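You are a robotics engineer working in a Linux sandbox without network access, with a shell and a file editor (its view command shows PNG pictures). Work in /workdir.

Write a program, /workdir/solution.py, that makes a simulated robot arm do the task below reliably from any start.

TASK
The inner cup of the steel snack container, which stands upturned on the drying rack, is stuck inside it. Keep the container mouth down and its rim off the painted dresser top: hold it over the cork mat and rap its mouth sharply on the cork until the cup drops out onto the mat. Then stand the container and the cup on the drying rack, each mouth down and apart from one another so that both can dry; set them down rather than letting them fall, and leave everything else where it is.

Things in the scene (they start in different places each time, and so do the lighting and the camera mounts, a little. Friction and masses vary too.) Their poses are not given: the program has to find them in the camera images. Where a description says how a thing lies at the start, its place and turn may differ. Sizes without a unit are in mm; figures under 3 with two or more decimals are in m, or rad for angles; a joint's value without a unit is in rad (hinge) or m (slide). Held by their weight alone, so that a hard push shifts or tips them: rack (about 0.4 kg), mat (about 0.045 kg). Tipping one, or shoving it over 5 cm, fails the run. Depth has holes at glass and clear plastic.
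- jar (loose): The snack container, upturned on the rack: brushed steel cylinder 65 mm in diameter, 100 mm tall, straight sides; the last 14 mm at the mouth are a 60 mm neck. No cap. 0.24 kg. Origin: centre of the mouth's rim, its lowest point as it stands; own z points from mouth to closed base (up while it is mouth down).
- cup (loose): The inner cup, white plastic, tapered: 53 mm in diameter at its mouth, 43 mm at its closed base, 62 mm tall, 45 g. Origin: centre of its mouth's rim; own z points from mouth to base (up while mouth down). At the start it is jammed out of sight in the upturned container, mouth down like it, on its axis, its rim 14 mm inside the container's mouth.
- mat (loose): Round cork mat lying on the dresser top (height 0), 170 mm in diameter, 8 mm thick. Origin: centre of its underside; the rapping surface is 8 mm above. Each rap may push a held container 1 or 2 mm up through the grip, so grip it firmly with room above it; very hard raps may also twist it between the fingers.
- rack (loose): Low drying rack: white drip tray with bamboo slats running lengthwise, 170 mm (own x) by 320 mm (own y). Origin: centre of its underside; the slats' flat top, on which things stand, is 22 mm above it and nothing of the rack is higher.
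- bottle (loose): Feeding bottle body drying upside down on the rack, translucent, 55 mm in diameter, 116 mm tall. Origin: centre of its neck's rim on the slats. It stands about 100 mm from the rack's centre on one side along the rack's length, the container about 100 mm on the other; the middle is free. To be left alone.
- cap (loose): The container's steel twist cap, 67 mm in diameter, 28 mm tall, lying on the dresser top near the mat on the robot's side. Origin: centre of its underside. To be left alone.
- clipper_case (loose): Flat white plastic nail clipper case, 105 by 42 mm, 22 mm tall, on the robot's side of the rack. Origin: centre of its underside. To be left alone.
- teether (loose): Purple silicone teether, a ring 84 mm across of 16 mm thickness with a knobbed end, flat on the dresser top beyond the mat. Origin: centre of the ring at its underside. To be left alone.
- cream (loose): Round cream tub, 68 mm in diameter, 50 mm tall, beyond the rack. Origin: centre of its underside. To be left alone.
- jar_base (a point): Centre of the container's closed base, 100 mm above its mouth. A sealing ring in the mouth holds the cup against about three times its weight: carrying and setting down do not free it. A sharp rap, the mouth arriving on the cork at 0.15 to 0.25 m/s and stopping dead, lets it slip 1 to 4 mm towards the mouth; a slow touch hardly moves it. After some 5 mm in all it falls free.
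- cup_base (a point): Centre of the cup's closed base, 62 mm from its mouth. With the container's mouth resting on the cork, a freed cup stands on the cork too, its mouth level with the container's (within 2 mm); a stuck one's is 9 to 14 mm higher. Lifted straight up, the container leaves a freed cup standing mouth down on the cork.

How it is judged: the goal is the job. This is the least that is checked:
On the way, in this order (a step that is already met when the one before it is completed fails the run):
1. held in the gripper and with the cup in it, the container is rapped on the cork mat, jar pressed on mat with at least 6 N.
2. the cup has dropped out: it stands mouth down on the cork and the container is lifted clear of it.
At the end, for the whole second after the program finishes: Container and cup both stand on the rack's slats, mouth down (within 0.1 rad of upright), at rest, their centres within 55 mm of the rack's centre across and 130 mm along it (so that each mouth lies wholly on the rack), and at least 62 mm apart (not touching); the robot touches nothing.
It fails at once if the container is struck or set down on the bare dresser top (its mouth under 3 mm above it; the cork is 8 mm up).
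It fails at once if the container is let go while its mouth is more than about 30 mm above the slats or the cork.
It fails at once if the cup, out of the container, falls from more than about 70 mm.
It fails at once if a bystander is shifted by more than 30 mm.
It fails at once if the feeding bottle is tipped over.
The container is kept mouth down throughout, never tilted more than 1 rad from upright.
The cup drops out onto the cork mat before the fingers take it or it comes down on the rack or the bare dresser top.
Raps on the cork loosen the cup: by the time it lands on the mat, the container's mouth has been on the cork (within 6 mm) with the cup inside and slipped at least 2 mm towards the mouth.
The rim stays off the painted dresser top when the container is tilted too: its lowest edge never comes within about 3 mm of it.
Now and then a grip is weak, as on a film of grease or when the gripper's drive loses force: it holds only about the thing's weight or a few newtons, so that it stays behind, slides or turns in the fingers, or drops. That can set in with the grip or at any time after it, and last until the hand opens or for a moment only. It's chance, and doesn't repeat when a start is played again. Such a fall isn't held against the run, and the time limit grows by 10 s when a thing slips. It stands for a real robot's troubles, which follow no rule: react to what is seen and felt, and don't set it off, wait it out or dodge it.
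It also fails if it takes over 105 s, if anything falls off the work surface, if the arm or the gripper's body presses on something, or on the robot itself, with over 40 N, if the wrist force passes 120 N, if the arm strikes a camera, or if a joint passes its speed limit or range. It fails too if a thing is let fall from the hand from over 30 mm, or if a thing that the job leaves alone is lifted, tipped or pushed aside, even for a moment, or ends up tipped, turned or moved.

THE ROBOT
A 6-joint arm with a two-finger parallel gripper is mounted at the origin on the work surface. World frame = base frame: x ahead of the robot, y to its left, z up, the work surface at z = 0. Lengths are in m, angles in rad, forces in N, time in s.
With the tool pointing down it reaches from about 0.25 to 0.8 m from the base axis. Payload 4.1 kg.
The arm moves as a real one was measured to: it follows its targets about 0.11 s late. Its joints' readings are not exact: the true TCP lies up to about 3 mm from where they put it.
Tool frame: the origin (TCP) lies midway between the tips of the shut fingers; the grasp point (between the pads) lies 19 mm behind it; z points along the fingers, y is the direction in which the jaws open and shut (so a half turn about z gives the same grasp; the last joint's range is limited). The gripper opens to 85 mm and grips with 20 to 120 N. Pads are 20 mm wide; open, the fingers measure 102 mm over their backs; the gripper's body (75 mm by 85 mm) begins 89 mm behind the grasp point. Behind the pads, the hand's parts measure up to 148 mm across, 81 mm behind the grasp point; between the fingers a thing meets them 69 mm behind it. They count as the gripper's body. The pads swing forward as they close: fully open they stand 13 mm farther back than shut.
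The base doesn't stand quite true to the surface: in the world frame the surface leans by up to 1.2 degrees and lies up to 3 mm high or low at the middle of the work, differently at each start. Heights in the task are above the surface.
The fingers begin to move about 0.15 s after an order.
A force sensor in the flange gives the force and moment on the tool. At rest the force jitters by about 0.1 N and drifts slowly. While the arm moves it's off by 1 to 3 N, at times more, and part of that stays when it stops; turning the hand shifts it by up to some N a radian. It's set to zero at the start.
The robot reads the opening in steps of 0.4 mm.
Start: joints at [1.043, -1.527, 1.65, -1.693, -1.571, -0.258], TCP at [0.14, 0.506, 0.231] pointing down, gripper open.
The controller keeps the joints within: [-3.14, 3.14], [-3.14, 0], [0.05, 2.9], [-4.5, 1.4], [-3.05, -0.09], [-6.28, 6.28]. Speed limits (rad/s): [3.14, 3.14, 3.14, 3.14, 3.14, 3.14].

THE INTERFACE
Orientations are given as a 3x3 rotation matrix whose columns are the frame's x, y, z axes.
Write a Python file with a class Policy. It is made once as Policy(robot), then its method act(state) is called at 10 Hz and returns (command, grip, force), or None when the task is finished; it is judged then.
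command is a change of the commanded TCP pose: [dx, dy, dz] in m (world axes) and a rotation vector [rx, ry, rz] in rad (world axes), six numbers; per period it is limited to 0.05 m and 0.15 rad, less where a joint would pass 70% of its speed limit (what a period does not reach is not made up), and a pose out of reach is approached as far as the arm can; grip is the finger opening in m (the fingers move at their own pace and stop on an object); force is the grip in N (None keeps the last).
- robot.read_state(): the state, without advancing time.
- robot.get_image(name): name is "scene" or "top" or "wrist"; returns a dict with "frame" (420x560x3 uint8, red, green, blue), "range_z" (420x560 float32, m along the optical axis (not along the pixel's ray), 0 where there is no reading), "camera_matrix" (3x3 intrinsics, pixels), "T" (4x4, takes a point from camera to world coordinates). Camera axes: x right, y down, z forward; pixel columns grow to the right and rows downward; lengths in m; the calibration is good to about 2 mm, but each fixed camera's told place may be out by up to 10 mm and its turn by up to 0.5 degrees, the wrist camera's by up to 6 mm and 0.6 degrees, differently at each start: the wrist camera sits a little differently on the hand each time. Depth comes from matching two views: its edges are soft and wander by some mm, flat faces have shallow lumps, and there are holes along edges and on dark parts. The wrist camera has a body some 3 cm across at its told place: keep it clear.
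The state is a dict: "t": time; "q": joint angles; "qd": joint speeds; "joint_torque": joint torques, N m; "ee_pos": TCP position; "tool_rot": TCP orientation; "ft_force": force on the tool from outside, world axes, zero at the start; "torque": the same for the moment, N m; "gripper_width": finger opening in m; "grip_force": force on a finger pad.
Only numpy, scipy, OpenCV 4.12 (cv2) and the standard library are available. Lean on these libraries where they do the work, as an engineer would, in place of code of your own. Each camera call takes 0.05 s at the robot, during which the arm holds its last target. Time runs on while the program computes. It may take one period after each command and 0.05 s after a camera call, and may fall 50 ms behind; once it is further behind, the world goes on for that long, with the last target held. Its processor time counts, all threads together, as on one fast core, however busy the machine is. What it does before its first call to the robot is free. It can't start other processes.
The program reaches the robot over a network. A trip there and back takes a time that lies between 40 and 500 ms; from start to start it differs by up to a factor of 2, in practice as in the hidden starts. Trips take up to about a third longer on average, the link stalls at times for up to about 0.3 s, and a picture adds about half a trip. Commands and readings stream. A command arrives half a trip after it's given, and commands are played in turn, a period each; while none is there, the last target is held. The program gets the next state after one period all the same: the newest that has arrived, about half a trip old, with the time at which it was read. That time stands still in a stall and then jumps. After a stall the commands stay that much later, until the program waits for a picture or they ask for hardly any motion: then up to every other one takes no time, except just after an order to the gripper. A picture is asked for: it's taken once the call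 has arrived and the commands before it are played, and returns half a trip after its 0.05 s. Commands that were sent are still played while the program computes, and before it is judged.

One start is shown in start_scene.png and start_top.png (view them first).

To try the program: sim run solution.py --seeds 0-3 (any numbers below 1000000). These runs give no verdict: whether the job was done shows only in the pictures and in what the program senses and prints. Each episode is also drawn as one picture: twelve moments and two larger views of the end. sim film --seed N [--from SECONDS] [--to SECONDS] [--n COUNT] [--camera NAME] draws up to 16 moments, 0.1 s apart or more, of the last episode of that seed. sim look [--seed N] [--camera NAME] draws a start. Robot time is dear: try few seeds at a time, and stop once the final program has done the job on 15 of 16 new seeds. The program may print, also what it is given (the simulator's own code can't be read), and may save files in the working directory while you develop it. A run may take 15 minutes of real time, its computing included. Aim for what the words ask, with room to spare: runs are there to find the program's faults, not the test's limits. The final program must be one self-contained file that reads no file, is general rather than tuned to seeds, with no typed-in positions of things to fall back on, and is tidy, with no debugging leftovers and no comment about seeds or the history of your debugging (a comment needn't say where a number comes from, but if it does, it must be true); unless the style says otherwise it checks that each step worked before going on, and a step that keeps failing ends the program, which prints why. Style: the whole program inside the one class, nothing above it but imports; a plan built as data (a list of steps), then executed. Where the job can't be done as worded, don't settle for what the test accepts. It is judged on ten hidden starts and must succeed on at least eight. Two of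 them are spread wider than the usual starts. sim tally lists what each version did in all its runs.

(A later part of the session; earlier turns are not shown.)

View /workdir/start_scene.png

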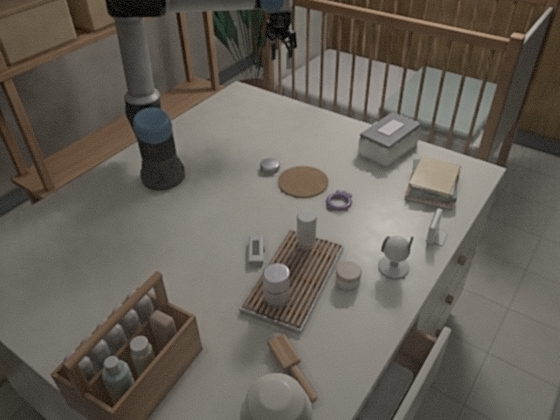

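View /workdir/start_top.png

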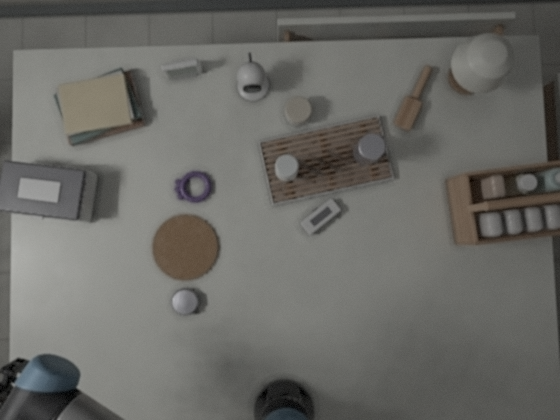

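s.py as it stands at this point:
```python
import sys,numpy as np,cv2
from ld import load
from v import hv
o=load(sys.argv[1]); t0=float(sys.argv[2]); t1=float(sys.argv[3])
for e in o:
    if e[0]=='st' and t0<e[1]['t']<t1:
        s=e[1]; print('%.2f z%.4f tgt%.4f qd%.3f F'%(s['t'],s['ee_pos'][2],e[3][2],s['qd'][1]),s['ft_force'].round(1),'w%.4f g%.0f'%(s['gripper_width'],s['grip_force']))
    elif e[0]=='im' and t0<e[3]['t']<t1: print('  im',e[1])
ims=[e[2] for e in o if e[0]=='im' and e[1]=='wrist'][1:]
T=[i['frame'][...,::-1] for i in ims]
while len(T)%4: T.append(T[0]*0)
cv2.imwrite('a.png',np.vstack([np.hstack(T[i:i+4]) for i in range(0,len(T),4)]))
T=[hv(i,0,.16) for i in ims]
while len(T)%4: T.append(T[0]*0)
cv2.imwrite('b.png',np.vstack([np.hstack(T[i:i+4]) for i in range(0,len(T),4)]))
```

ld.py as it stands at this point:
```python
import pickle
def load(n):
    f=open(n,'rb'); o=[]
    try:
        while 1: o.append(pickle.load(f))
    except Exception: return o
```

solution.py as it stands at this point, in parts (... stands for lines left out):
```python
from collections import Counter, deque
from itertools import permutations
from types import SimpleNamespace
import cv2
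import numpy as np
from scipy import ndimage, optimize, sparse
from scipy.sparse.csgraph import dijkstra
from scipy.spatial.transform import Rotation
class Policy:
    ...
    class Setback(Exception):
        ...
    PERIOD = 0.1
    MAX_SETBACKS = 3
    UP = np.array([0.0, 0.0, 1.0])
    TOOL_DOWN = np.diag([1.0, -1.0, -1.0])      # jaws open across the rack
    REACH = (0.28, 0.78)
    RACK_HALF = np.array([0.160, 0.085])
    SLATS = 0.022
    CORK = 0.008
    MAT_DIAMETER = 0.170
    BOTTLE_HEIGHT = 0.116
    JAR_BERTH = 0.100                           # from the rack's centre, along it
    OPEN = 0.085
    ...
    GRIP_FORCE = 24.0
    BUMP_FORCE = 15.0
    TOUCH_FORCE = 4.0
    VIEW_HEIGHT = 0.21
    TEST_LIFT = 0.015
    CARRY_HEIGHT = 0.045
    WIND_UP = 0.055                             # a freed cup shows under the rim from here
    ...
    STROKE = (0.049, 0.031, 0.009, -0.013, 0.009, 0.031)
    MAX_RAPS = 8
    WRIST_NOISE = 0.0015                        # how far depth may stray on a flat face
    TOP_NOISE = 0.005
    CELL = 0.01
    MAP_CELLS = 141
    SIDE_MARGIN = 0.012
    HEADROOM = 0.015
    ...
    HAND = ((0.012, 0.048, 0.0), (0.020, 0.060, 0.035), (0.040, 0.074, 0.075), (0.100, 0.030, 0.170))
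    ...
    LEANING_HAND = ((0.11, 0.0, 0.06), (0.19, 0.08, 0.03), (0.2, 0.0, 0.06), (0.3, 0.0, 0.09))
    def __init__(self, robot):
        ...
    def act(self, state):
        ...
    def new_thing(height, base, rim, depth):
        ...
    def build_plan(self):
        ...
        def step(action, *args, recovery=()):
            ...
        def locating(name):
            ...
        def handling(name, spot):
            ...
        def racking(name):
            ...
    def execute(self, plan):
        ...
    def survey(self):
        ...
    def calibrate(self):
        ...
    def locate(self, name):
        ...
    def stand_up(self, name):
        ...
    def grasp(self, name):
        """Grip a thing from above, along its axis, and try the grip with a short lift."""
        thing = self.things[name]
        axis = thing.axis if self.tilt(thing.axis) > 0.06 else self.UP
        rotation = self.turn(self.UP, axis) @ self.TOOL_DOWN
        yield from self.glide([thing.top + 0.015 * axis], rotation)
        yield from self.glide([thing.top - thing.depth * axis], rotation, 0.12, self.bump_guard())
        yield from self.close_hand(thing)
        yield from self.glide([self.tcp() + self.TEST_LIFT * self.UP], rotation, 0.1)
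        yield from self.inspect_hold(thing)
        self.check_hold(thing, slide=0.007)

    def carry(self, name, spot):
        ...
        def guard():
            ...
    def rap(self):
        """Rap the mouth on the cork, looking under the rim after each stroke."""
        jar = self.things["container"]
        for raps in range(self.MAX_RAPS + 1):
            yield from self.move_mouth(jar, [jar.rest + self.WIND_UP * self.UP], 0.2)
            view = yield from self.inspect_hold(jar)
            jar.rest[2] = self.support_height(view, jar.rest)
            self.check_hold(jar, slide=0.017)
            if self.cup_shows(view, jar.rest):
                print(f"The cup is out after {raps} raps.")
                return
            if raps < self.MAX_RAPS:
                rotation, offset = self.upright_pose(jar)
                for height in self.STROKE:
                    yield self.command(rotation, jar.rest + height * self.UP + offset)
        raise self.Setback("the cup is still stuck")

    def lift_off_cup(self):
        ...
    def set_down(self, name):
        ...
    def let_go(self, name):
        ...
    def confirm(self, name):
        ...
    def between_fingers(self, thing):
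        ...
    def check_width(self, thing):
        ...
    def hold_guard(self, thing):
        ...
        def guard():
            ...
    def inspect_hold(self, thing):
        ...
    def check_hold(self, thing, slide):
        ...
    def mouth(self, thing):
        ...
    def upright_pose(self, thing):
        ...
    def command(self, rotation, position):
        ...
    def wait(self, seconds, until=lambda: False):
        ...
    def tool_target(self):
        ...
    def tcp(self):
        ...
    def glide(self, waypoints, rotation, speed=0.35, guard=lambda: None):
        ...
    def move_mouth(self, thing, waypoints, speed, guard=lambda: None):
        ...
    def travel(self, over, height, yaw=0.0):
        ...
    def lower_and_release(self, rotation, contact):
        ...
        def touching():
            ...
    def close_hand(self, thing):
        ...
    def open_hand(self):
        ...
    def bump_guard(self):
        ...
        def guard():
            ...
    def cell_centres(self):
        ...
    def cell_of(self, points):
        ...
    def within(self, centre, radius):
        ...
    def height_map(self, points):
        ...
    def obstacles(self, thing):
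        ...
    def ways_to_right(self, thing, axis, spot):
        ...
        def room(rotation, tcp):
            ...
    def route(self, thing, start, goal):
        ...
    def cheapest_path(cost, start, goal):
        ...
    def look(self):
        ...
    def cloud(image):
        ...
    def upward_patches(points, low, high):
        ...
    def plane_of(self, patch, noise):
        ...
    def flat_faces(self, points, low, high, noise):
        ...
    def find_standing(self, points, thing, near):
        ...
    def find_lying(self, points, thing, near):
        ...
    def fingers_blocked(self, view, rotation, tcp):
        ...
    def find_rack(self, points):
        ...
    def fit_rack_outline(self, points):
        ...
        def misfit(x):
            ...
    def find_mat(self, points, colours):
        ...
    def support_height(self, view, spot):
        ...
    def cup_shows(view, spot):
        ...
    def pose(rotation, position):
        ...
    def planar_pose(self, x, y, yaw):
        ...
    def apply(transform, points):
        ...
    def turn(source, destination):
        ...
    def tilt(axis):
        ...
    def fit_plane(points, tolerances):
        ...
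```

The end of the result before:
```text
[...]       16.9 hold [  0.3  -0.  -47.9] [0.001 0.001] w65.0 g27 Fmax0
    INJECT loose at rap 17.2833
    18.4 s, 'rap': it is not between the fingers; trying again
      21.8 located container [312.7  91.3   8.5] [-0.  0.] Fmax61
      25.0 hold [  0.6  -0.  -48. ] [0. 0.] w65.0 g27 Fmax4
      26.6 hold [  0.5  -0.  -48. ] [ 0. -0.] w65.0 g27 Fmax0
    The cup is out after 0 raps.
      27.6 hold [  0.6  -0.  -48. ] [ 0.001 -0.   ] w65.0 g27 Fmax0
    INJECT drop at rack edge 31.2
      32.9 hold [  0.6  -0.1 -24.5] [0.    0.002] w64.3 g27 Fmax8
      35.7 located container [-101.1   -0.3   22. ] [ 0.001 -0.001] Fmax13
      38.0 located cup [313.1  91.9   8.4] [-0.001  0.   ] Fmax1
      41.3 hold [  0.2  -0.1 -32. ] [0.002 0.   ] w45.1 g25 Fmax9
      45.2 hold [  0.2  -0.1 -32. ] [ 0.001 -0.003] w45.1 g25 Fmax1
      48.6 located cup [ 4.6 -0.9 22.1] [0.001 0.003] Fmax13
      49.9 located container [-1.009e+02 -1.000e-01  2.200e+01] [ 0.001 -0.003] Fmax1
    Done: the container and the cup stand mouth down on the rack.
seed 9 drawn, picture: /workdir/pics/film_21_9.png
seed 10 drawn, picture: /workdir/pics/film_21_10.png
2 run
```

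```bash
cd /workdir; python3 s.py d/r215337_29125.pkl 7.8 15.6 | awk 'NR%2==0'; python3 s.py d/r215337_29125.pkl 22.3 24.2; python3 - <<'E'
import cv2
a=cv2.imread('/workdir/a.png'); cv2.imwrite('/workdir/b.png',a[:840])
E
```

View /workdir/b.png

View /workdir/pics/film_19_7.png

```text
7.97 z0.0733 tgt0.0730 qd0.000 F [-0.6  0.9  4.2] w0.0643 g26
8.14 z0.0733 tgt0.0769 qd-0.000 F [-0.7  1.4  3.9] w0.0643 g26
8.38 z0.0733 tgt0.0880 qd-0.001 F [-0.5  1.   3.9] w0.0643 g26
8.56 z0.0761 tgt0.0880 qd-0.055 F [-0.4  1.  -4.8] w0.0643 g27
  im wrist
9.28 z0.0877 tgt0.0944 qd0.001 F [ 0.2  1.4 -4.5] w0.0643 g27
9.51 z0.0885 tgt0.0967 qd-0.019 F [-0.1  0.3 -4.8] w0.0643 g27
9.69 z0.0941 tgt0.0968 qd-0.032 F [-0.1  0.4 -4.2] w0.0643 g27
9.91 z0.0964 tgt0.0970 qd-0.048 F [ 0.7  0.7 -3.8] w0.0643 g27
10.10 z0.0965 tgt0.0973 qd-0.121 F [-0.2  0.6 -3.7] w0.0643 g27
10.30 z0.0967 tgt0.0976 qd-0.186 F [ 1.3  0.4 -4.6] w0.0643 g27
10.51 z0.0971 tgt0.0980 qd-0.226 F [-0.7  0.7 -4.4] w0.0643 g27
10.71 z0.0974 tgt0.0985 qd-0.268 F [ 0.1  0.1 -5.3] w0.0643 g27
10.90 z0.0979 tgt0.0992 qd-0.361 F [ 1.9  0.  -3.5] w0.0643 g27
11.09 z0.0985 tgt0.0998 qd-0.449 F [-0.4  2.9 -2.4] w0.0643 g27
11.30 z0.0992 tgt0.1003 qd-0.534 F [ 0.1  1.4 -4.2] w0.0643 g27
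11.50 z0.0998 tgt0.1006 qd-0.467 F [-0.6 -0.  -3.4] w0.0643 g27
11.68 z0.1002 tgt0.1009 qd-0.236 F [-2.8  0.9 -5.6] w0.0643 g27
11.91 z0.1005 tgt0.1011 qd-0.078 F [-0.8  1.  -3. ] w0.0643 g27
12.10 z0.1007 tgt0.1010 qd0.055 F [-1.3  2.8 -5. ] w0.0635 g35
12.30 z0.1010 tgt0.1007 qd0.380 F [-0.8  0.7 -3. ] w0.0635 g35
12.49 z0.1010 tgt0.1005 qd0.498 F [-1.2  1.3 -4.4] w0.0635 g35
12.71 z0.1008 tgt0.1002 qd0.526 F [ 0.1  1.  -5. ] w0.0635 g35
12.89 z0.1005 tgt0.1000 qd0.483 F [-1.   0.7 -3.9] w0.0635 g35
13.09 z0.1002 tgt0.0998 qd0.438 F [-1.4  1.7 -4.5] w0.0635 g35
13.31 z0.0999 tgt0.0996 qd0.386 F [-0.2 -0.1 -3.5] w0.0635 g35
13.48 z0.0997 tgt0.0995 qd0.346 F [-0.9  2.9 -4.9] w0.0635 g35
13.70 z0.0994 tgt0.0996 qd0.285 F [ 0.4  1.9 -4.4] w0.0635 g35
13.90 z0.0992 tgt0.0997 qd0.212 F [ 0.2  0.3 -4.1] w0.0635 g35
14.10 z0.0992 tgt0.0997 qd0.127 F [-0.6  2.1 -3. ] w0.0635 g35
14.30 z0.0993 tgt0.1025 qd0.068 F [-0.4  1.1 -4.7] w0.0635 g35
14.48 z0.0993 tgt0.1149 qd0.031 F [ 0.1  0.8 -3.9] w0.0635 g35
14.69 z0.1012 tgt0.1177 qd-0.026 F [ 0.3  0.5 -4.3] w0.0635 g35
14.91 z0.1128 tgt0.1177 qd-0.044 F [ 0.5  1.  -3.3] w0.0635 g35
14.98 z0.1158 tgt0.1164 qd-0.025 F [ 0.1  1.4 -3.8] w0.0635 g35
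22.36 z0.0618 tgt0.0609 qd0.023 F [ 0.1  0.8 -0.5] w0.0848 g0
22.45 z0.0610 tgt0.0609 qd0.002 F [ 0.4  1.4 -0.1] w0.0848 g0
22.56 z0.0609 tgt0.0609 qd0.000 F [ 0.2  1.4 -0.4] w0.0848 g0
22.66 z0.0609 tgt0.0609 qd0.001 F [ 0.   1.  -0.4] w0.0827 g0
22.75 z0.0609 tgt0.0609 qd0.001 F [ 0.4  1.1 -0.1] w0.0690 g0
22.85 z0.0612 tgt0.0609 qd0.000 F [-0.6  1.3  3.4] w0.0639 g27
22.95 z0.0612 tgt0.0609 qd-0.000 F [-0.5  1.4  3. ] w0.0639 g27
23.04 z0.0612 tgt0.0648 qd-0.000 F [-0.7  1.1  3. ] w0.0639 g27
23.15 z0.0612 tgt0.0720 qd0.000 F [-0.8  1.1  3.2] w0.0639 g27
23.26 z0.0612 tgt0.0759 qd0.000 F [-0.4  1.   3.2] w0.0639 g27
23.34 z0.0612 tgt0.0759 qd-0.004 F [ 0.8  0.6 -1.1] w0.0639 g27
23.46 z0.0639 tgt0.0759 qd-0.050 F [-0.5  1.2 -4.4] w0.0639 g27
23.56 z0.0699 tgt0.0759 qd-0.065 F [-0.1  1.1 -1.2] w0.0639 g26
  im wrist
23.64 z0.0738 tgt0.0806 qd-0.037 F [-0.2  0.4 -2.7] w0.0635 g34
24.12 z0.0756 tgt0.0908 qd0.000 F [-0.2  0.6 -4.3] w0.0635 g34
```

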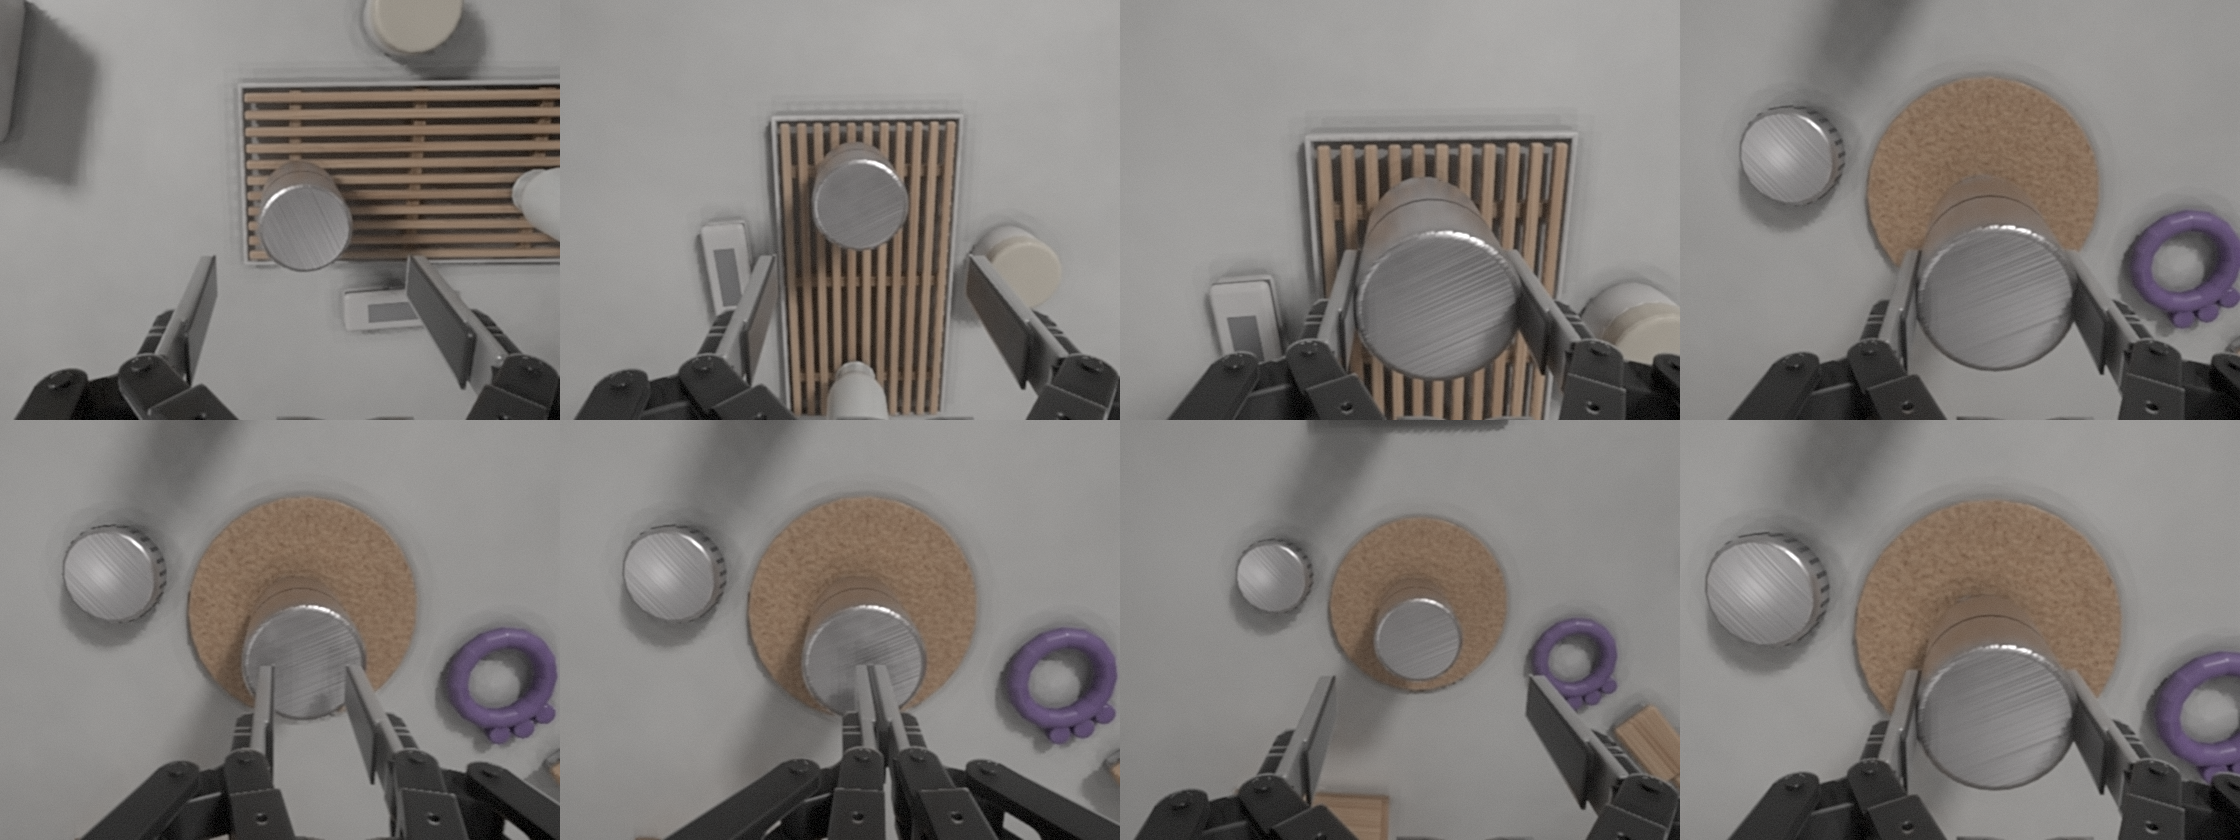

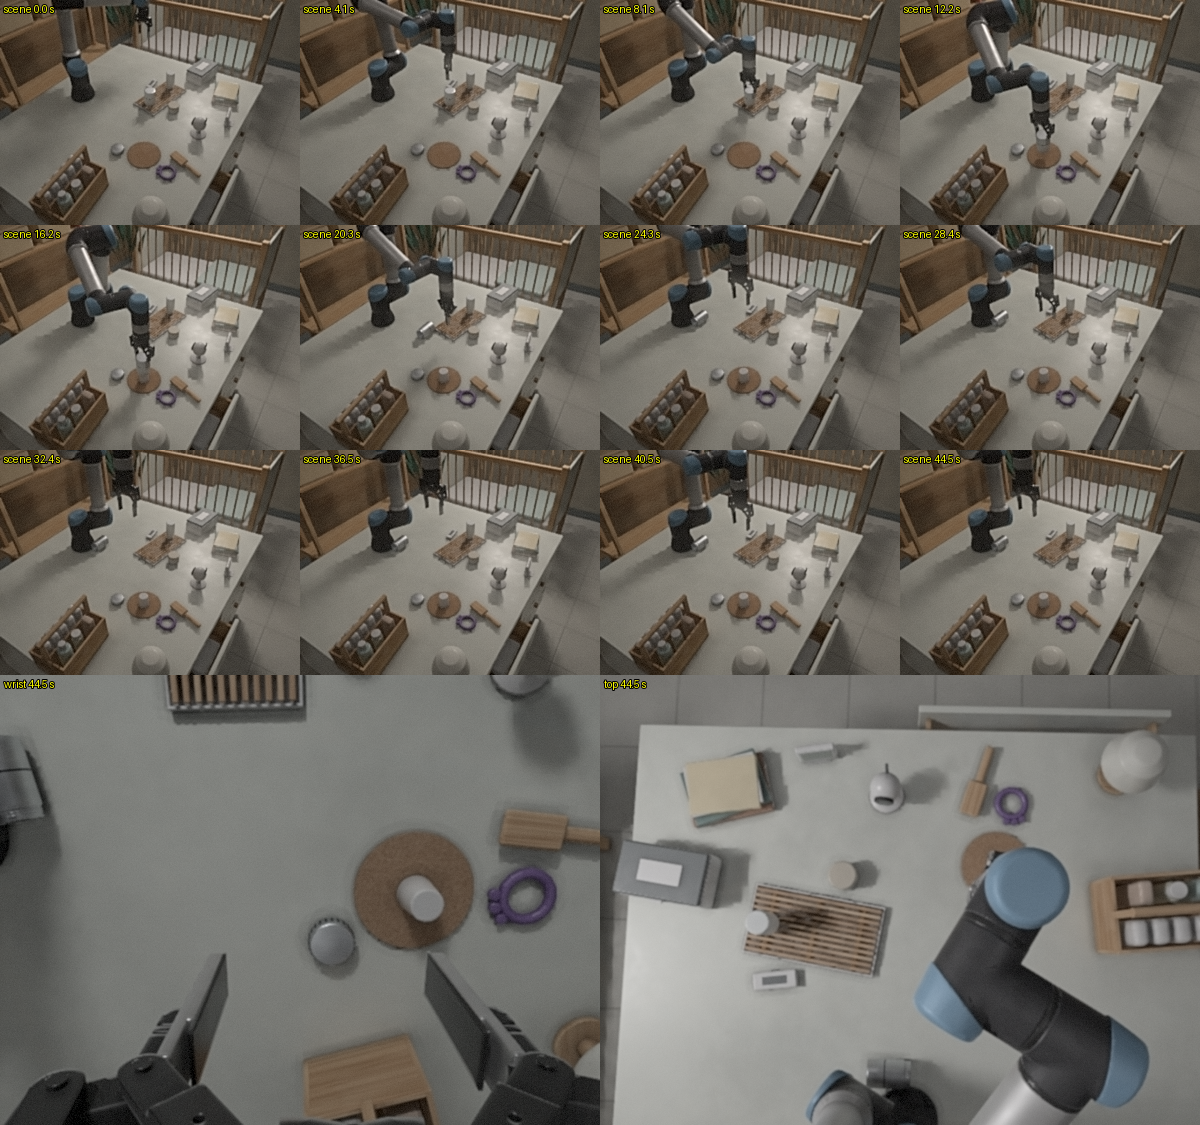

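```bash
cd /workdir; python3 - <<'E'
s=open('solution.py').read()
def rep(a,b):
    global s
    assert s.count(a)==1,(s.count(a),a)
    s=s.replace(a,b)
rep("slide=0.007","slide=0.009")
rep('''                print(f"The cup is out after {raps} raps.")\n''','')
open('solution.py','w').write(s)
E
cat > off3.py <<'E'
import glob,pickle,numpy as np
from solution import Policy
from ld import load
class Q(Policy):
    def plane_of(s,p,n):
        nn,o=s.fit_plane(p,(.03,2*n,n)); m=p.mean(0)
        if 0.115<m[2]<.142 and abs(m[1])<.4 and m[0]<.75: print('(n%d flat%.2f z%.3f)'%(len(p),np.mean(abs((p-o)@nn)<n),m[2]),end=' ')
        return Policy.plane_of(s,p,n)
    def fit_rack_outline(s,p):
        r=Policy.fit_rack_outline(s,p); print('contrast %.2f'%r[1],end=' '); return r
for f in sorted(glob.glob('d/r*.pkl')):
    o=load(f); ims=[e for e in o if e[0]=='im']; st=[e for e in o if e[0]=='st'][0][1]
    class R:
        def read_state(s): return st
        def get_image(s,n): return [e for e in ims if e[1]==n][0][2]
    P=Q(R()); list(P.survey()); print(P.things['container'].top.round(3))
E
python3 off3.py; cat solution.py; awk 'length>120' solution.py
```

```text
(n223 flat1.00 z0.138) (n371 flat1.00 z0.122) contrast 0.54 [-0.101 -0.003  0.122]
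(n239 flat1.00 z0.139) (n333 flat1.00 z0.122) contrast 0.51 [0.113 0.005 0.122]
(n431 flat1.00 z0.121) (n221 flat1.00 z0.137) contrast 0.53 [0.101 0.003 0.122]
(n203 flat1.00 z0.137) (n400 flat1.00 z0.122) contrast 0.49 [0.103 0.01  0.122]
(n337 flat1.00 z0.122) (n219 flat1.00 z0.137) contrast 0.54 [0.105 0.001 0.122]
(n246 flat1.00 z0.138) (n408 flat1.00 z0.121) contrast 0.58 [-0.092  0.011  0.122]
(n191 flat1.00 z0.138) (n376 flat1.00 z0.123) contrast 0.56 [-0.106 -0.008  0.122]
(n254 flat1.00 z0.137) (n371 flat1.00 z0.122) contrast 0.59 [0.096 0.009 0.122]
(n351 flat1.00 z0.122) (n225 flat1.00 z0.138) contrast 0.51 [-0.111 -0.004  0.122]
(n351 flat1.00 z0.122) (n225 flat1.00 z0.138) contrast 0.51 [-0.111 -0.004  0.122]
(n254 flat1.00 z0.137) (n371 flat1.00 z0.122) contrast 0.59 [0.096 0.009 0.122]
(n191 flat1.00 z0.138) (n376 flat1.00 z0.123) contrast 0.56 [-0.106 -0.008  0.122]
(n191 flat1.00 z0.138) (n376 flat1.00 z0.123) contrast 0.56 [-0.106 -0.008  0.122]
(n224 flat1.00 z0.138) (n373 flat1.00 z0.123) contrast 0.57 [0.103 0.013 0.122]
(n240 flat1.00 z0.137) (n366 flat1.00 z0.122) contrast 0.51 [-0.092  0.002  0.122]
from collections import Counter, deque
from itertools import permutations
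from types import SimpleNamespace

import cv2
import numpy as np
from scipy import ndimage, optimize, sparse
from scipy.sparse.csgraph import dijkstra
from scipy.spatial.transform import Rotation


class Policy:
    """Raps the stuck cup out of the container and stands both on the rack.

    Positions are in the rack frame: origin on the dresser top under the rack's
    centre, x along the rack, z normal to the dresser. A step is a generator of
    commands that raises Setback when its own check fails.
    """

    class Setback(Exception):
        """A step did not have the effect it was meant to have."""

    PERIOD = 0.1
    MAX_SETBACKS = 3
    UP = np.array([0.0, 0.0, 1.0])
    TOOL_DOWN = np.diag([1.0, -1.0, -1.0])      # jaws open across the rack
    REACH = (0.28, 0.78)

    RACK_HALF = np.array([0.160, 0.085])
    SLATS = 0.022
    CORK = 0.008
    MAT_DIAMETER = 0.170
    BOTTLE_HEIGHT = 0.116
    JAR_BERTH = 0.100                           # from the rack's centre, along it

    OPEN = 0.085
    # Holds many times the container's weight, yet lets it slide before the wrist
    # is overloaded if the link stalls at the bottom of a stroke.
    GRIP_FORCE = 24.0
    BUMP_FORCE = 15.0
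    TOUCH_FORCE = 4.0

    VIEW_HEIGHT = 0.21
    TEST_LIFT = 0.015
    CARRY_HEIGHT = 0.045
    WIND_UP = 0.055                             # a freed cup shows under the rim from here
    # Targets for the mouth above the cork, one per period. The arm trails its
    # target, so the stroke aims below the cork to arrive at about 0.2 m/s.
    STROKE = (0.049, 0.031, 0.009, -0.013, 0.009, 0.031)
    MAX_RAPS = 8

    WRIST_NOISE = 0.0015                        # how far depth may stray on a flat face
    TOP_NOISE = 0.005

    CELL = 0.01
    MAP_CELLS = 141
    SIDE_MARGIN = 0.012
    HEADROOM = 0.015
    # Boxes round the hand: half length in x and y, underside above the TCP.
    HAND = ((0.012, 0.048, 0.0), (0.020, 0.060, 0.035), (0.040, 0.074, 0.075), (0.100, 0.030, 0.170))
    # Balls round hand, camera and wrist: distance behind the TCP, tool x, radius.
    LEANING_HAND = ((0.11, 0.0, 0.06), (0.19, 0.08, 0.03), (0.2, 0.0, 0.06), (0.3, 0.0, 0.09))

    def __init__(self, robot):
        self.robot = robot
        self.state = robot.read_state()
        self.target = self.pose(self.state["tool_rot"], self.state["ee_pos"])
        self.grip = self.OPEN
        self.frame = np.eye(4)                  # rack frame to world
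        self.mount = np.eye(4)                  # wrist camera to tool, as told
        self.mount_fix = np.eye(4)              # its correction, in the tool frame
        self.heights = None                     # height map of all that stays put
        self.spots = {}                         # places to bring a mouth to
        self.things = {
            "container": self.new_thing(height=0.100, base=0.065, rim=0.060, depth=0.048),
            "cup": self.new_thing(height=0.062, base=0.043, rim=0.053, depth=0.032),
        }
        self.commands = self.execute(self.build_plan())

    def act(self, state):
        self.state = state
        return next(self.commands, None)

    @staticmethod
    def new_thing(height, base, rim, depth):
        """Sizes, how far below its base the TCP grips it, and what is known of it."""
        return SimpleNamespace(
            height=height, base=base, rim=rim, width=max(base, rim), depth=depth,
            top=None, axis=None,                # base centre and axis where it was last known to be
            rest=None,                          # where it stands or is next to be set down
            held_top=None, held_axis=None)      # base centre and axis in the tool frame

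    # ------------------------------------------------------------------ plan

    def build_plan(self):
        """A list of steps, each with the steps that prepare another try at it."""
        def step(action, *args, recovery=()):
            return SimpleNamespace(action=action, args=args, recovery=list(recovery),
                                   name=" ".join((action.__name__,) + args))

        def locating(name):
            stand_up = step(self.stand_up, name, recovery=[step(self.let_go, name)])
            return step(self.locate, name, recovery=[stand_up])

        def handling(name, spot):
            find = [step(self.let_go, name), locating(name)]
            grasp = step(self.grasp, name, recovery=find)
            carry = step(self.carry, name, spot, recovery=find + [grasp])
            return grasp, carry, find + [grasp, carry]

        def racking(name):
            _, carry, again = handling(name, name + " berth")
            set_down = step(self.set_down, name, recovery=again)
            return [carry, set_down, step(self.confirm, name, recovery=again + [set_down])]

        grasp_jar, jar_to_mat, again = handling("container", "mat")
        rap = step(self.rap, recovery=again)
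        rack_jar = racking("container")
        return [
            step(self.survey),
            step(self.calibrate),
            grasp_jar,
            jar_to_mat,
            rap,
            step(self.lift_off_cup, recovery=again + [rap]),
            *rack_jar,
            locating("cup"),
            handling("cup", "cup berth")[0],
            *racking("cup"),
            rack_jar[-1],
        ]

    def execute(self, plan):
        queue, setbacks = deque(plan), Counter()
        while queue:
            step = queue.popleft()
            try:
                yield from step.action(*step.args)
            except self.Setback as why:
                setbacks[step.name] += 1
                if setbacks[step.name] > self.MAX_SETBACKS:
                    print(f"Stopping: '{step.name}' keeps failing: {why}")
                    return
                print(f"{self.state['t']:.1f} s, '{step.name}': {why}; trying again")
                queue.extendleft(reversed(step.recovery + [step]))
        print("Done: the container and the cup stand mouth down on the rack.")

    # ----------------------------------------------------------------- steps

    def survey(self):
        """Find rack, container and mat from overhead, and map what is in the way."""
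        yield from self.wait(self.PERIOD)
        self.mount = np.linalg.inv(self.target) @ self.robot.get_image("wrist")["T"]
        image = self.robot.get_image("top")
        world = self.apply(image["T"], self.cloud(image))
        reach = np.hypot(world[..., 0], world[..., 1])
        ahead = (reach > 0.2) & (reach < 0.9) & (world[..., 0] > 0.1)
        normal, origin = self.fit_plane(world[ahead & (abs(world[..., 2]) < 0.05)][::7],
                                        (0.02, 0.01, 0.006, 0.004, 0.004))
        level = self.pose(self.turn(self.UP, normal), origin)
        points = self.apply(np.linalg.inv(level), world)
        points[~ahead | (points[..., 2] > 0.3)] = np.nan

        rack, jar_top, bottle_top = self.find_rack(points)
        self.frame = level @ rack
        to_rack = np.linalg.inv(rack)
        points, jar_top, bottle_top = (self.apply(to_rack, p) for p in (points, jar_top, bottle_top))
        jar = self.things["container"]
        jar.top = np.r_[jar_top[:2], self.SLATS + jar.height]
        berth = np.copysign(self.JAR_BERTH, jar_top[0])
        self.spots = {
            "mat": np.r_[self.find_mat(points, image["frame"]), self.CORK],
            "container berth": np.array([berth, 0.0, self.SLATS]),
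            "cup berth": np.array([(berth + bottle_top[0]) / 2, 0.0, self.SLATS]),
        }
        self.heights = self.height_map(points)
        self.heights[self.within(jar_top, jar.width / 2 + 0.02)] = self.SLATS

    def calibrate(self):
        """View the container at two wrist angles. What turns with the hand is the
        wrist camera's error; what does not fixes the rack frame for the arm."""
        jar = self.things["container"]
        self.mount_fix = np.eye(4)
        aim, turns, tops, normals = jar.top, [], [], []
        for yaw in (-np.pi / 2, 0.0):
            yield from self.travel(aim, self.VIEW_HEIGHT, yaw)
            view = yield from self.look()
            seen = self.find_standing(view.points, jar, aim)
            if seen is None:
                raise self.Setback("the wrist camera does not see the container")
            aim = seen[0]
            dresser = view.points[abs(view.points[..., 2]) < 0.025][::9]
            normals.append(self.fit_plane(dresser, (0.012, 0.006, 0.003, 0.002, 0.002))[0])
            turns.append(view.tool[:3, :2])
            tops.append(aim)
        difference = (turns[0] - turns[1])[:2]
        lean = np.linalg.solve(difference, (normals[1] - normals[0])[:2])
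        shift = np.linalg.solve(difference, (tops[1] - tops[0])[:2])
        if np.linalg.norm(shift) > 0.02 or np.linalg.norm(lean) > 0.035:
            raise self.Setback("the two views of the container disagree")
        pivot = self.apply(np.linalg.inv(view.tool), aim)
        tilt = self.turn(-self.UP, np.r_[lean, -1.0])
        self.mount_fix = self.pose(tilt, pivot - tilt @ pivot + np.r_[shift, 0.0])
        level = self.turn(self.UP, normals[1] + turns[1] @ lean)
        self.frame = self.frame @ self.pose(level, aim + turns[1] @ shift - level @ jar.top)
        jar.axis, jar.rest = self.UP, jar.top - jar.height * self.UP

    def locate(self, name):
        """Look straight down on a thing, from higher up if it is not where expected."""
        thing = self.things[name]
        aim, height, thing.axis = thing.top, self.VIEW_HEIGHT, self.UP
        for _ in range(4):
            yield from self.travel(aim, height)
            view = yield from self.look()
            seen = self.find_standing(view.points, thing, aim) or self.find_lying(view.points, thing, aim)
            if seen is None:
                aim, height = aim - [0.04, 0.0, 0.0], min(height + 0.1, 2 * self.VIEW_HEIGHT)
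            elif height > self.VIEW_HEIGHT or np.linalg.norm((seen[0] - aim)[:2]) > 0.02:
                thing.top = aim = seen[0]
                height = self.VIEW_HEIGHT
            else:
                thing.top, thing.axis = seen
                thing.rest = thing.top - thing.height * thing.axis
                if self.tilt(thing.axis) > 1.0:
                    raise self.Setback(f"the {name} lies on its side")
                return
        raise self.Setback(f"the {name} is not to be seen")

    def stand_up(self, name):
        """Right a fallen thing: grip it with the hand leaning, pitch the hand over by a
        quarter turn, and stand it on the mat, or on the rack if the cup is on the mat."""
        thing = self.things[name]
        axis, thing.axis = thing.axis, self.UP
        if self.tilt(axis) < 1.0:
            return
        mat_taken = name == "container" and self.things["cup"].top is not None
        spot = self.spots["container berth" if mat_taken else "mat"]
        way = max(self.ways_to_right(thing, axis, spot), key=lambda way: min(way.room, 0.03))
        view = yield from self.look()
        if way.room < 0.005 or self.fingers_blocked(view, way.pick, way.start):
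            raise self.Setback(f"there is no room to grip the fallen {name}")

        above = np.r_[way.start[:2], self.VIEW_HEIGHT]
        holding = self.hold_guard(thing)
        yield from self.glide([above], way.pick)
        yield from self.glide([way.start + 0.04 * self.UP], way.pick, 0.2)
        yield from self.glide([way.start], way.pick, 0.06, self.bump_guard())
        yield from self.close_hand(thing)
        yield from self.glide([above], way.pick, 0.2, holding)
        yield from self.glide([above], way.pitched, guard=holding)
        yield from self.glide([np.r_[way.end[:2], self.VIEW_HEIGHT]], way.place, 0.25, holding)
        yield from self.glide([way.end + 0.015 * self.UP], way.place, 0.2, holding)
        yield from self.wait(1.0)
        thing.top = spot + thing.height * self.UP
        yield from self.lower_and_release(way.place, way.end)

    def grasp(self, name):
        """Grip a thing from above, along its axis, and try the grip with a short lift."""
        thing = self.things[name]
        axis = thing.axis if self.tilt(thing.axis) > 0.06 else self.UP
        rotation = self.turn(self.UP, axis) @ self.TOOL_DOWN
        yield from self.glide([thing.top + 0.015 * axis], rotation)
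        yield from self.glide([thing.top - thing.depth * axis], rotation, 0.12, self.bump_guard())
        yield from self.close_hand(thing)
        yield from self.glide([self.tcp() + self.TEST_LIFT * self.UP], rotation, 0.1)
        yield from self.inspect_hold(thing)
        self.check_hold(thing, slide=0.009)

    def carry(self, name, spot):
        """Bring the held thing over a spot, low and round what is in the way."""
        thing = self.things[name]
        start, goal = self.mouth(thing), self.spots[spot]
        if np.linalg.norm((goal - start)[:2]) < 0.015:
            goal = np.r_[start[:2], goal[2]]
        thing.rest = goal
        route = self.route(thing, start, goal)
        holding, unhindered = self.hold_guard(thing), self.bump_guard()

        def guard():
            holding()
            unhindered()

        yield from self.move_mouth(thing, route[:1], 0.15, guard)
        yield from self.move_mouth(thing, route, 0.22, guard)

    def rap(self):
        """Rap the mouth on the cork, looking under the rim after each stroke."""
        jar = self.things["container"]
        for raps in range(self.MAX_RAPS + 1):
            yield from self.move_mouth(jar, [jar.rest + self.WIND_UP * self.UP], 0.2)
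            view = yield from self.inspect_hold(jar)
            jar.rest[2] = self.support_height(view, jar.rest)
            self.check_hold(jar, slide=0.017)
< truncated lines 309-519 >
...   def ways_to_right(self, thing, axis, spot):
        """Tool poses that take a lying thing to stand at a spot, with the room they leave."""
        tops = np.dstack([self.cell_centres(), self.obstacles(thing)])

        def room(rotation, tcp):
            return min(np.linalg.norm(tops - tcp - rotation @ [aside, 0.0, -back], axis=-1).min() - radius
                       for back, aside, radius in self.LEANING_HAND)

        across = np.cross(self.UP, axis) * (-1 if axis[0] > 0 else 1)
        for lean in (0.8, 0.55):
            along_fingers = -np.cos(lean) * self.UP - np.sin(lean) * axis
            pick = np.c_[np.cross(across, along_fingers), across, along_fingers]
            start = thing.top - 0.42 * thing.height * axis + 0.009 * along_fingers
            pitched = self.turn(axis, self.UP) @ pick
            for yaw in (0.0, 0.5, -0.5, 1.0, -1.0, 1.4, -1.4):
                place = self.planar_pose(0, 0, yaw)[:3, :3] @ pitched
                end = spot + thing.height * self.UP + place @ pick.T @ (start - thing.top)
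                yield SimpleNamespace(pick=pick, start=start, pitched=pitched, place=place, end=end,
                                      room=min(room(pick, start), room(place, end)))

    def route(self, thing, start, goal):
        """Waypoints for the held thing's mouth: a short way that needs little height."""
        heights = self.obstacles(thing)
        radius = round((thing.width / 2 + self.SIDE_MARGIN) / self.CELL)
        disc = cv2.getStructuringElement(cv2.MORPH_ELLIPSE, (2 * radius + 1,) * 2)
        blocked = cv2.dilate(heights, disc)
        tcp_above_mouth = self.upright_pose(thing)[1][2]
        for half_x, half_y, underside in self.HAND:
            size = [2 * round((half + self.SIDE_MARGIN) / self.CELL) + 1 for half in (half_x, half_y)]
            blocked = np.maximum(blocked, ndimage.maximum_filter(heights, size) - underside - tcp_above_mouth)
        needed = np.maximum(blocked + self.HEADROOM, self.CARRY_HEIGHT)

        centres = self.cell_centres()
        off_rack = (abs(centres) > self.RACK_HALF + self.CELL).any(axis=-1)
        over_bystander = cv2.dilate(((heights > 0.015) & off_rack).astype(float), disc)
        reach = np.linalg.norm(centres @ self.frame[:2, :2].T + self.frame[:2, 3], axis=-1)
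        cost = (1 + 2 * over_bystander + (needed - self.CARRY_HEIGHT) / 0.002
                + 50 * ((reach < self.REACH[0]) | (reach > self.REACH[1])))
        cells = self.cheapest_path(ndimage.gaussian_filter(cost, 1.2), self.cell_of(start), self.cell_of(goal))
        track = np.vstack([start[:2], centres[cells][1:-1], goal[:2]])
        padded = np.pad(track, ((10, 10), (0, 0)), mode="reflect", reflect_type="odd")
        track = ndimage.gaussian_filter1d(padded, 2.0, axis=0)[10:-10]
        apart = np.linalg.norm(track[:, None] - track[None], axis=-1)
        return np.c_[track, (needed[self.cell_of(track)] - 0.7 * apart).max(axis=1)]

    @staticmethod
    def cheapest_path(cost, start, goal):
        """Row and column indices of the cheapest 8-connected path over a grid."""
        index = np.arange(cost.size).reshape(cost.shape)
        links = ((index[:-1], index[1:], 1.0), (index[:, :-1], index[:, 1:], 1.0),
                 (index[:-1, :-1], index[1:, 1:], 2 ** 0.5), (index[:-1, 1:], index[1:, :-1], 2 ** 0.5))
        tails, heads, weights = np.hstack([
            (a.ravel(), b.ravel(), length * (cost.flat[a] + cost.flat[b]).ravel()) for a, b, length in links])
        graph = sparse.csr_matrix((weights, (tails.astype(int), heads.astype(int))), shape=(cost.size,) * 2)
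        _, onward = dijkstra(graph, directed=False, indices=index[goal], return_predecessors=True)
        path = [index[start]]
        while path[-1] != index[goal]:
            path.append(onward[path[-1]])
        return np.unravel_index(path, cost.shape)

    # ------------------------------------------------------------ perception

    def look(self):
        """Let the arm settle and take a wrist picture: points, colours and tool pose."""
        yield from self.wait(0.3)
        image = self.robot.get_image("wrist")
        self.state = self.robot.read_state()
        tool = image["T"] @ np.linalg.inv(self.mount)
        at_rest = abs(np.asarray(self.state["qd"])).max() < 0.005
        if at_rest and np.linalg.norm(tool[:3, 3] - self.target[:3, 3]) > 0.003:
            self.target = tool                  # the controller has cut a move short
        tool = np.linalg.inv(self.frame) @ tool
        points = self.apply(tool @ self.mount_fix @ self.mount, self.cloud(image))
        return SimpleNamespace(points=points, colours=image["frame"], tool=tool)

    @staticmethod
    def cloud(image):
        """Every pixel as a point in the camera frame, NaN where there is no reading."""
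        intrinsics, z = image["camera_matrix"], cv2.medianBlur(image["range_z"], 3)
        z[z <= 0] = np.nan
        rows, columns = np.indices(z.shape)
        return np.dstack([(columns - intrinsics[0, 2]) / intrinsics[0, 0] * z,
                          (rows - intrinsics[1, 2]) / intrinsics[1, 1] * z, z])

    @staticmethod
    def upward_patches(points, low, high):
        """The points of each upward-facing patch between two heights, without and with its fringe."""
        normals = np.cross(np.roll(points, 2, 0) - np.roll(points, -2, 0),
                           np.roll(points, 2, 1) - np.roll(points, -2, 1))
        upward = abs(normals[..., 2]) > 0.75 * np.linalg.norm(normals, axis=-1)
        labels, _ = ndimage.label(ndimage.binary_opening(upward & (points[..., 2] > low) & (points[..., 2] < high)))
        for label, box in enumerate(ndimage.find_objects(labels), 1):
            box = tuple(slice(max(s.start - 5, 0), s.stop + 5) for s in box)
            core = labels[box] == label
            if core.sum() > 100:
                yield points[box][core], points[box][ndimage.binary_dilation(core, iterations=5)]

    def plane_of(self, patch, noise):
        """The pose of the plane in which a patch lies, or None if it is curved."""
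        normal, origin = self.fit_plane(patch, (0.03, 2 * noise, noise))
        flat = np.mean(abs((patch - origin) @ normal) < noise) > 0.8
        return self.pose(self.turn(self.UP, normal), origin) if flat else None

    def flat_faces(self, points, low, high, noise):
        """Centre, normal and equivalent diameter of each flat upward face between two heights."""
        faces = []
        for core, fringed in self.upward_patches(points, low, high):
            plane = self.plane_of(core, noise)
            if plane is None:
                continue
            local = self.apply(np.linalg.inv(plane), fringed)
            moments = cv2.moments(cv2.convexHull((local[abs(local[:, 2]) < noise, :2] * 1000).astype(np.float32)))
            if moments["m00"] > 0:
                centre = np.array([moments["m10"], moments["m01"], 0.0]) / moments["m00"] / 1000
                faces.append((self.apply(plane, centre), plane[:3, 2], 2 * np.sqrt(moments["m00"] / np.pi) / 1000))
        return faces

    def find_standing(self, points, thing, near):
        """Base centre and axis of the thing where it stands mouth down, or None."""
        faces = self.flat_faces(points, thing.height - 0.012, thing.height + self.SLATS + 0.02, self.WRIST_NOISE)
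        fitting = [(top, axis) for top, axis, diameter in faces if abs(diameter - thing.base + 0.002) < 0.006
                   and -0.006 < top[2] - thing.height < self.SLATS + 0.012]
        return min(fitting, key=lambda face: np.linalg.norm((face[0] - near)[:2]), default=None)

    def find_lying(self, points, thing, near):
        """Base centre and axis of the thing where it lies on its side, or None."""
        fitting = []
        for core, fringed in self.upward_patches(points, 0.034, thing.width + self.SLATS + 0.012):
            middle = core.mean(axis=0)
            across, axis = (np.r_[v, 0.0] for v in np.linalg.eigh(np.cov(core[:, :2].T))[1].T)
            ridge = fringed[(abs((fringed - middle) @ across) < 0.005) & (fringed[:, 2] > middle[2] - 0.01)]
            if len(ridge) < 50 or self.plane_of(core, self.WRIST_NOISE) is not None:
                continue
            along = (ridge - middle) @ axis
            ends = np.percentile(along, [1, 99])
            breadth = np.ptp((core - middle) @ across)
            if abs(np.ptp(ends) - thing.height) > 0.01 or not 0.45 < breadth / thing.width < 0.85:
                continue
            first, last = (np.median(ridge[abs(along - end) < 0.011, 2]) for end in ends)
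            centre = middle + ends.mean() * axis
            centre[2] = np.median(ridge[:, 2]) - (thing.base + thing.rim) / 4
            if (last > first) != (thing.base > thing.rim):
                axis = -axis
            fitting.append((centre + axis * thing.height / 2, axis))
        return min(fitting, key=lambda lie: np.linalg.norm((lie[0] - near)[:2]), default=None)

    def fingers_blocked(self, view, rotation, tcp):
        """Whether anything stands where the open fingers would come down."""
        offset = view.points - tcp
        beside = abs(abs(offset @ rotation[:, 1]) - self.OPEN / 2 - 0.005) < 0.007
        near = abs(offset @ np.cross(self.UP, rotation[:, 1])) < 0.02
        return (beside & near & (offset[..., 2] > 0) & (offset[..., 2] < 0.13)).sum() > 50

    def find_rack(self, points):
        """The rack's pose, and the tops of the container and the bottle that stand on it."""
        jar_z, bottle_z = self.SLATS + self.things["container"].height, self.SLATS + self.BOTTLE_HEIGHT
        tops = [top for top, _, diameter in self.flat_faces(points, 0.105, 0.155, self.TOP_NOISE) if 0.035 < diameter < 0.08]
        for jar, bottle in permutations(tops, 2):
            span = (jar - bottle)[:2]
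            if abs(jar[2] - jar_z) < 0.008 and abs(bottle[2] - bottle_z) < 0.008 and 0.14 < np.hypot(*span) < 0.27:
                guess = self.planar_pose(*(jar + bottle)[:2] / 2, np.arctan2(span[1], span[0]) % np.pi)
                correction, contrast = self.fit_rack_outline(self.apply(np.linalg.inv(guess), points))
                if contrast > 0.4:
                    return guess @ correction, jar, bottle
        raise self.Setback("no rack with container and bottle is seen")

    def fit_rack_outline(self, points):
        """The pose near the origin at which the rack's rectangle best parts raised from flat."""
        raised = ndimage.gaussian_filter(np.clip(self.height_map(points) / 0.008 - 1, 0, 1), 0.7)
        edge = np.linspace(-0.9, 0.9, 25)
        sides = np.vstack([np.c_[edge, np.full(25, s)] for s in (-1, 1)]
                          + [np.c_[np.full(13, s), edge[::2]] for s in (-1, 1)])
        borders = np.stack([sides * self.RACK_HALF + step * np.fix(sides) for step in (0.012, -0.004)])

        def misfit(x):
            cells = (borders @ self.planar_pose(*x)[:2, :2].T + x[:2]) / self.CELL + self.MAP_CELLS // 2
            outside, inside = ndimage.map_coordinates(raised, np.moveaxis(cells, -1, 0), order=1)
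            return np.mean(outside - inside)

        coarse = optimize.brute(misfit, [(-0.03, 0.03), (-0.03, 0.03), (-0.24, 0.24)], Ns=7, finish=None)
        simplex = np.vstack([coarse, coarse + np.diag([0.005, 0.005, 0.04])])
        fit = optimize.minimize(misfit, coarse, method="Nelder-Mead", options={"initial_simplex": simplex})
        return self.planar_pose(*fit.x), -fit.fun

    def find_mat(self, points, colours):
        """The centre of the low, cork-coloured disc of the mat's size."""
        hsv = cv2.cvtColor(cv2.blur(colours, (3, 3)), cv2.COLOR_RGB2HSV)
        low = abs(points[..., 2] - self.CORK) < 0.007
        plain = np.median(hsv[..., 1][abs(points[..., 2]) < 0.003])
        cork = low & (hsv[..., 0] < 28) & (hsv[..., 1] > plain + 35)
        labels, count = ndimage.label(ndimage.binary_opening(ndimage.binary_closing(cork), iterations=3))
        for label in range(1, count + 1):
            spots = points[labels == label][:, :2]
            spots = spots[np.isfinite(spots[:, 0])]
            if len(spots) > 1500:
                centre, radius = cv2.minEnclosingCircle(spots.astype(np.float32))
                if abs(2 * radius - self.MAT_DIAMETER) < 0.025:
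                    return np.array(centre)
        raise self.Setback("the cork mat is not seen")

    def support_height(self, view, spot):
        """The height of the cork or the slats' tops round a spot."""
        offset = view.points - spot
        distance = np.hypot(offset[..., 0], offset[..., 1])
        heights = view.points[(distance > 0.035) & (distance < 0.06) & (abs(offset[..., 2]) < 0.012), 2]
        if len(heights) < 300:
            raise self.Setback("nothing to stand on is seen below")
        return np.median(heights[abs(heights - np.percentile(heights, 80)) < 0.0015])

    @staticmethod
    def cup_shows(view, spot):
        """Whether something pale stands on the cork under the container's rim."""
        offset = view.points - spot
        distance = np.hypot(offset[..., 0], offset[..., 1])
        saturation = cv2.cvtColor(view.colours, cv2.COLOR_RGB2HSV)[..., 1]
        cork = np.median(saturation[(distance < 0.065) & (abs(offset[..., 2]) < 0.003)])
        wall = (distance < 0.04) & (offset[..., 2] > 0.003) & (offset[..., 2] < 0.03) & (saturation < 0.7 * cork)
        return ndimage.binary_opening(wall, np.ones((4, 4))).sum() > 80

    # -------------------------------------------------------------- geometry

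    @staticmethod
    def pose(rotation, position):
        transform = np.eye(4)
        transform[:3, :3], transform[:3, 3] = rotation, position
        return transform

    def planar_pose(self, x, y, yaw):
        return self.pose(Rotation.from_euler("z", yaw).as_matrix(), [x, y, 0.0])

    @staticmethod
    def apply(transform, points):
        return points @ transform[:3, :3].T + transform[:3, 3]

    @staticmethod
    def turn(source, destination):
        """The smallest rotation that takes one direction to another."""
        return Rotation.align_vectors(destination, source)[0].as_matrix()

    @staticmethod
    def tilt(axis):
        return np.arctan2(np.hypot(axis[0], axis[1]), axis[2])

    @staticmethod
    def fit_plane(points, tolerances):
        """Normal and z-axis crossing of a roughly level plane, dropping outliers in stages."""
        design = np.c_[points[:, :2], np.ones(len(points))]
        plane = np.array([0.0, 0.0, np.median(points[:, 2])])
        for tolerance in tolerances:
            keep = abs(design @ plane - points[:, 2]) < tolerance
            if keep.sum() >= 3:
                plane = np.linalg.lstsq(design[keep], points[keep, 2], rcond=None)[0]
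        normal = np.array([-plane[0], -plane[1], 1.0])
        return normal / np.linalg.norm(normal), np.array([0.0, 0.0, plane[2]])
        tops = [top for top, _, diameter in self.flat_faces(points, 0.105, 0.155, self.TOP_NOISE) if 0.035 < diameter < 0.08]
```

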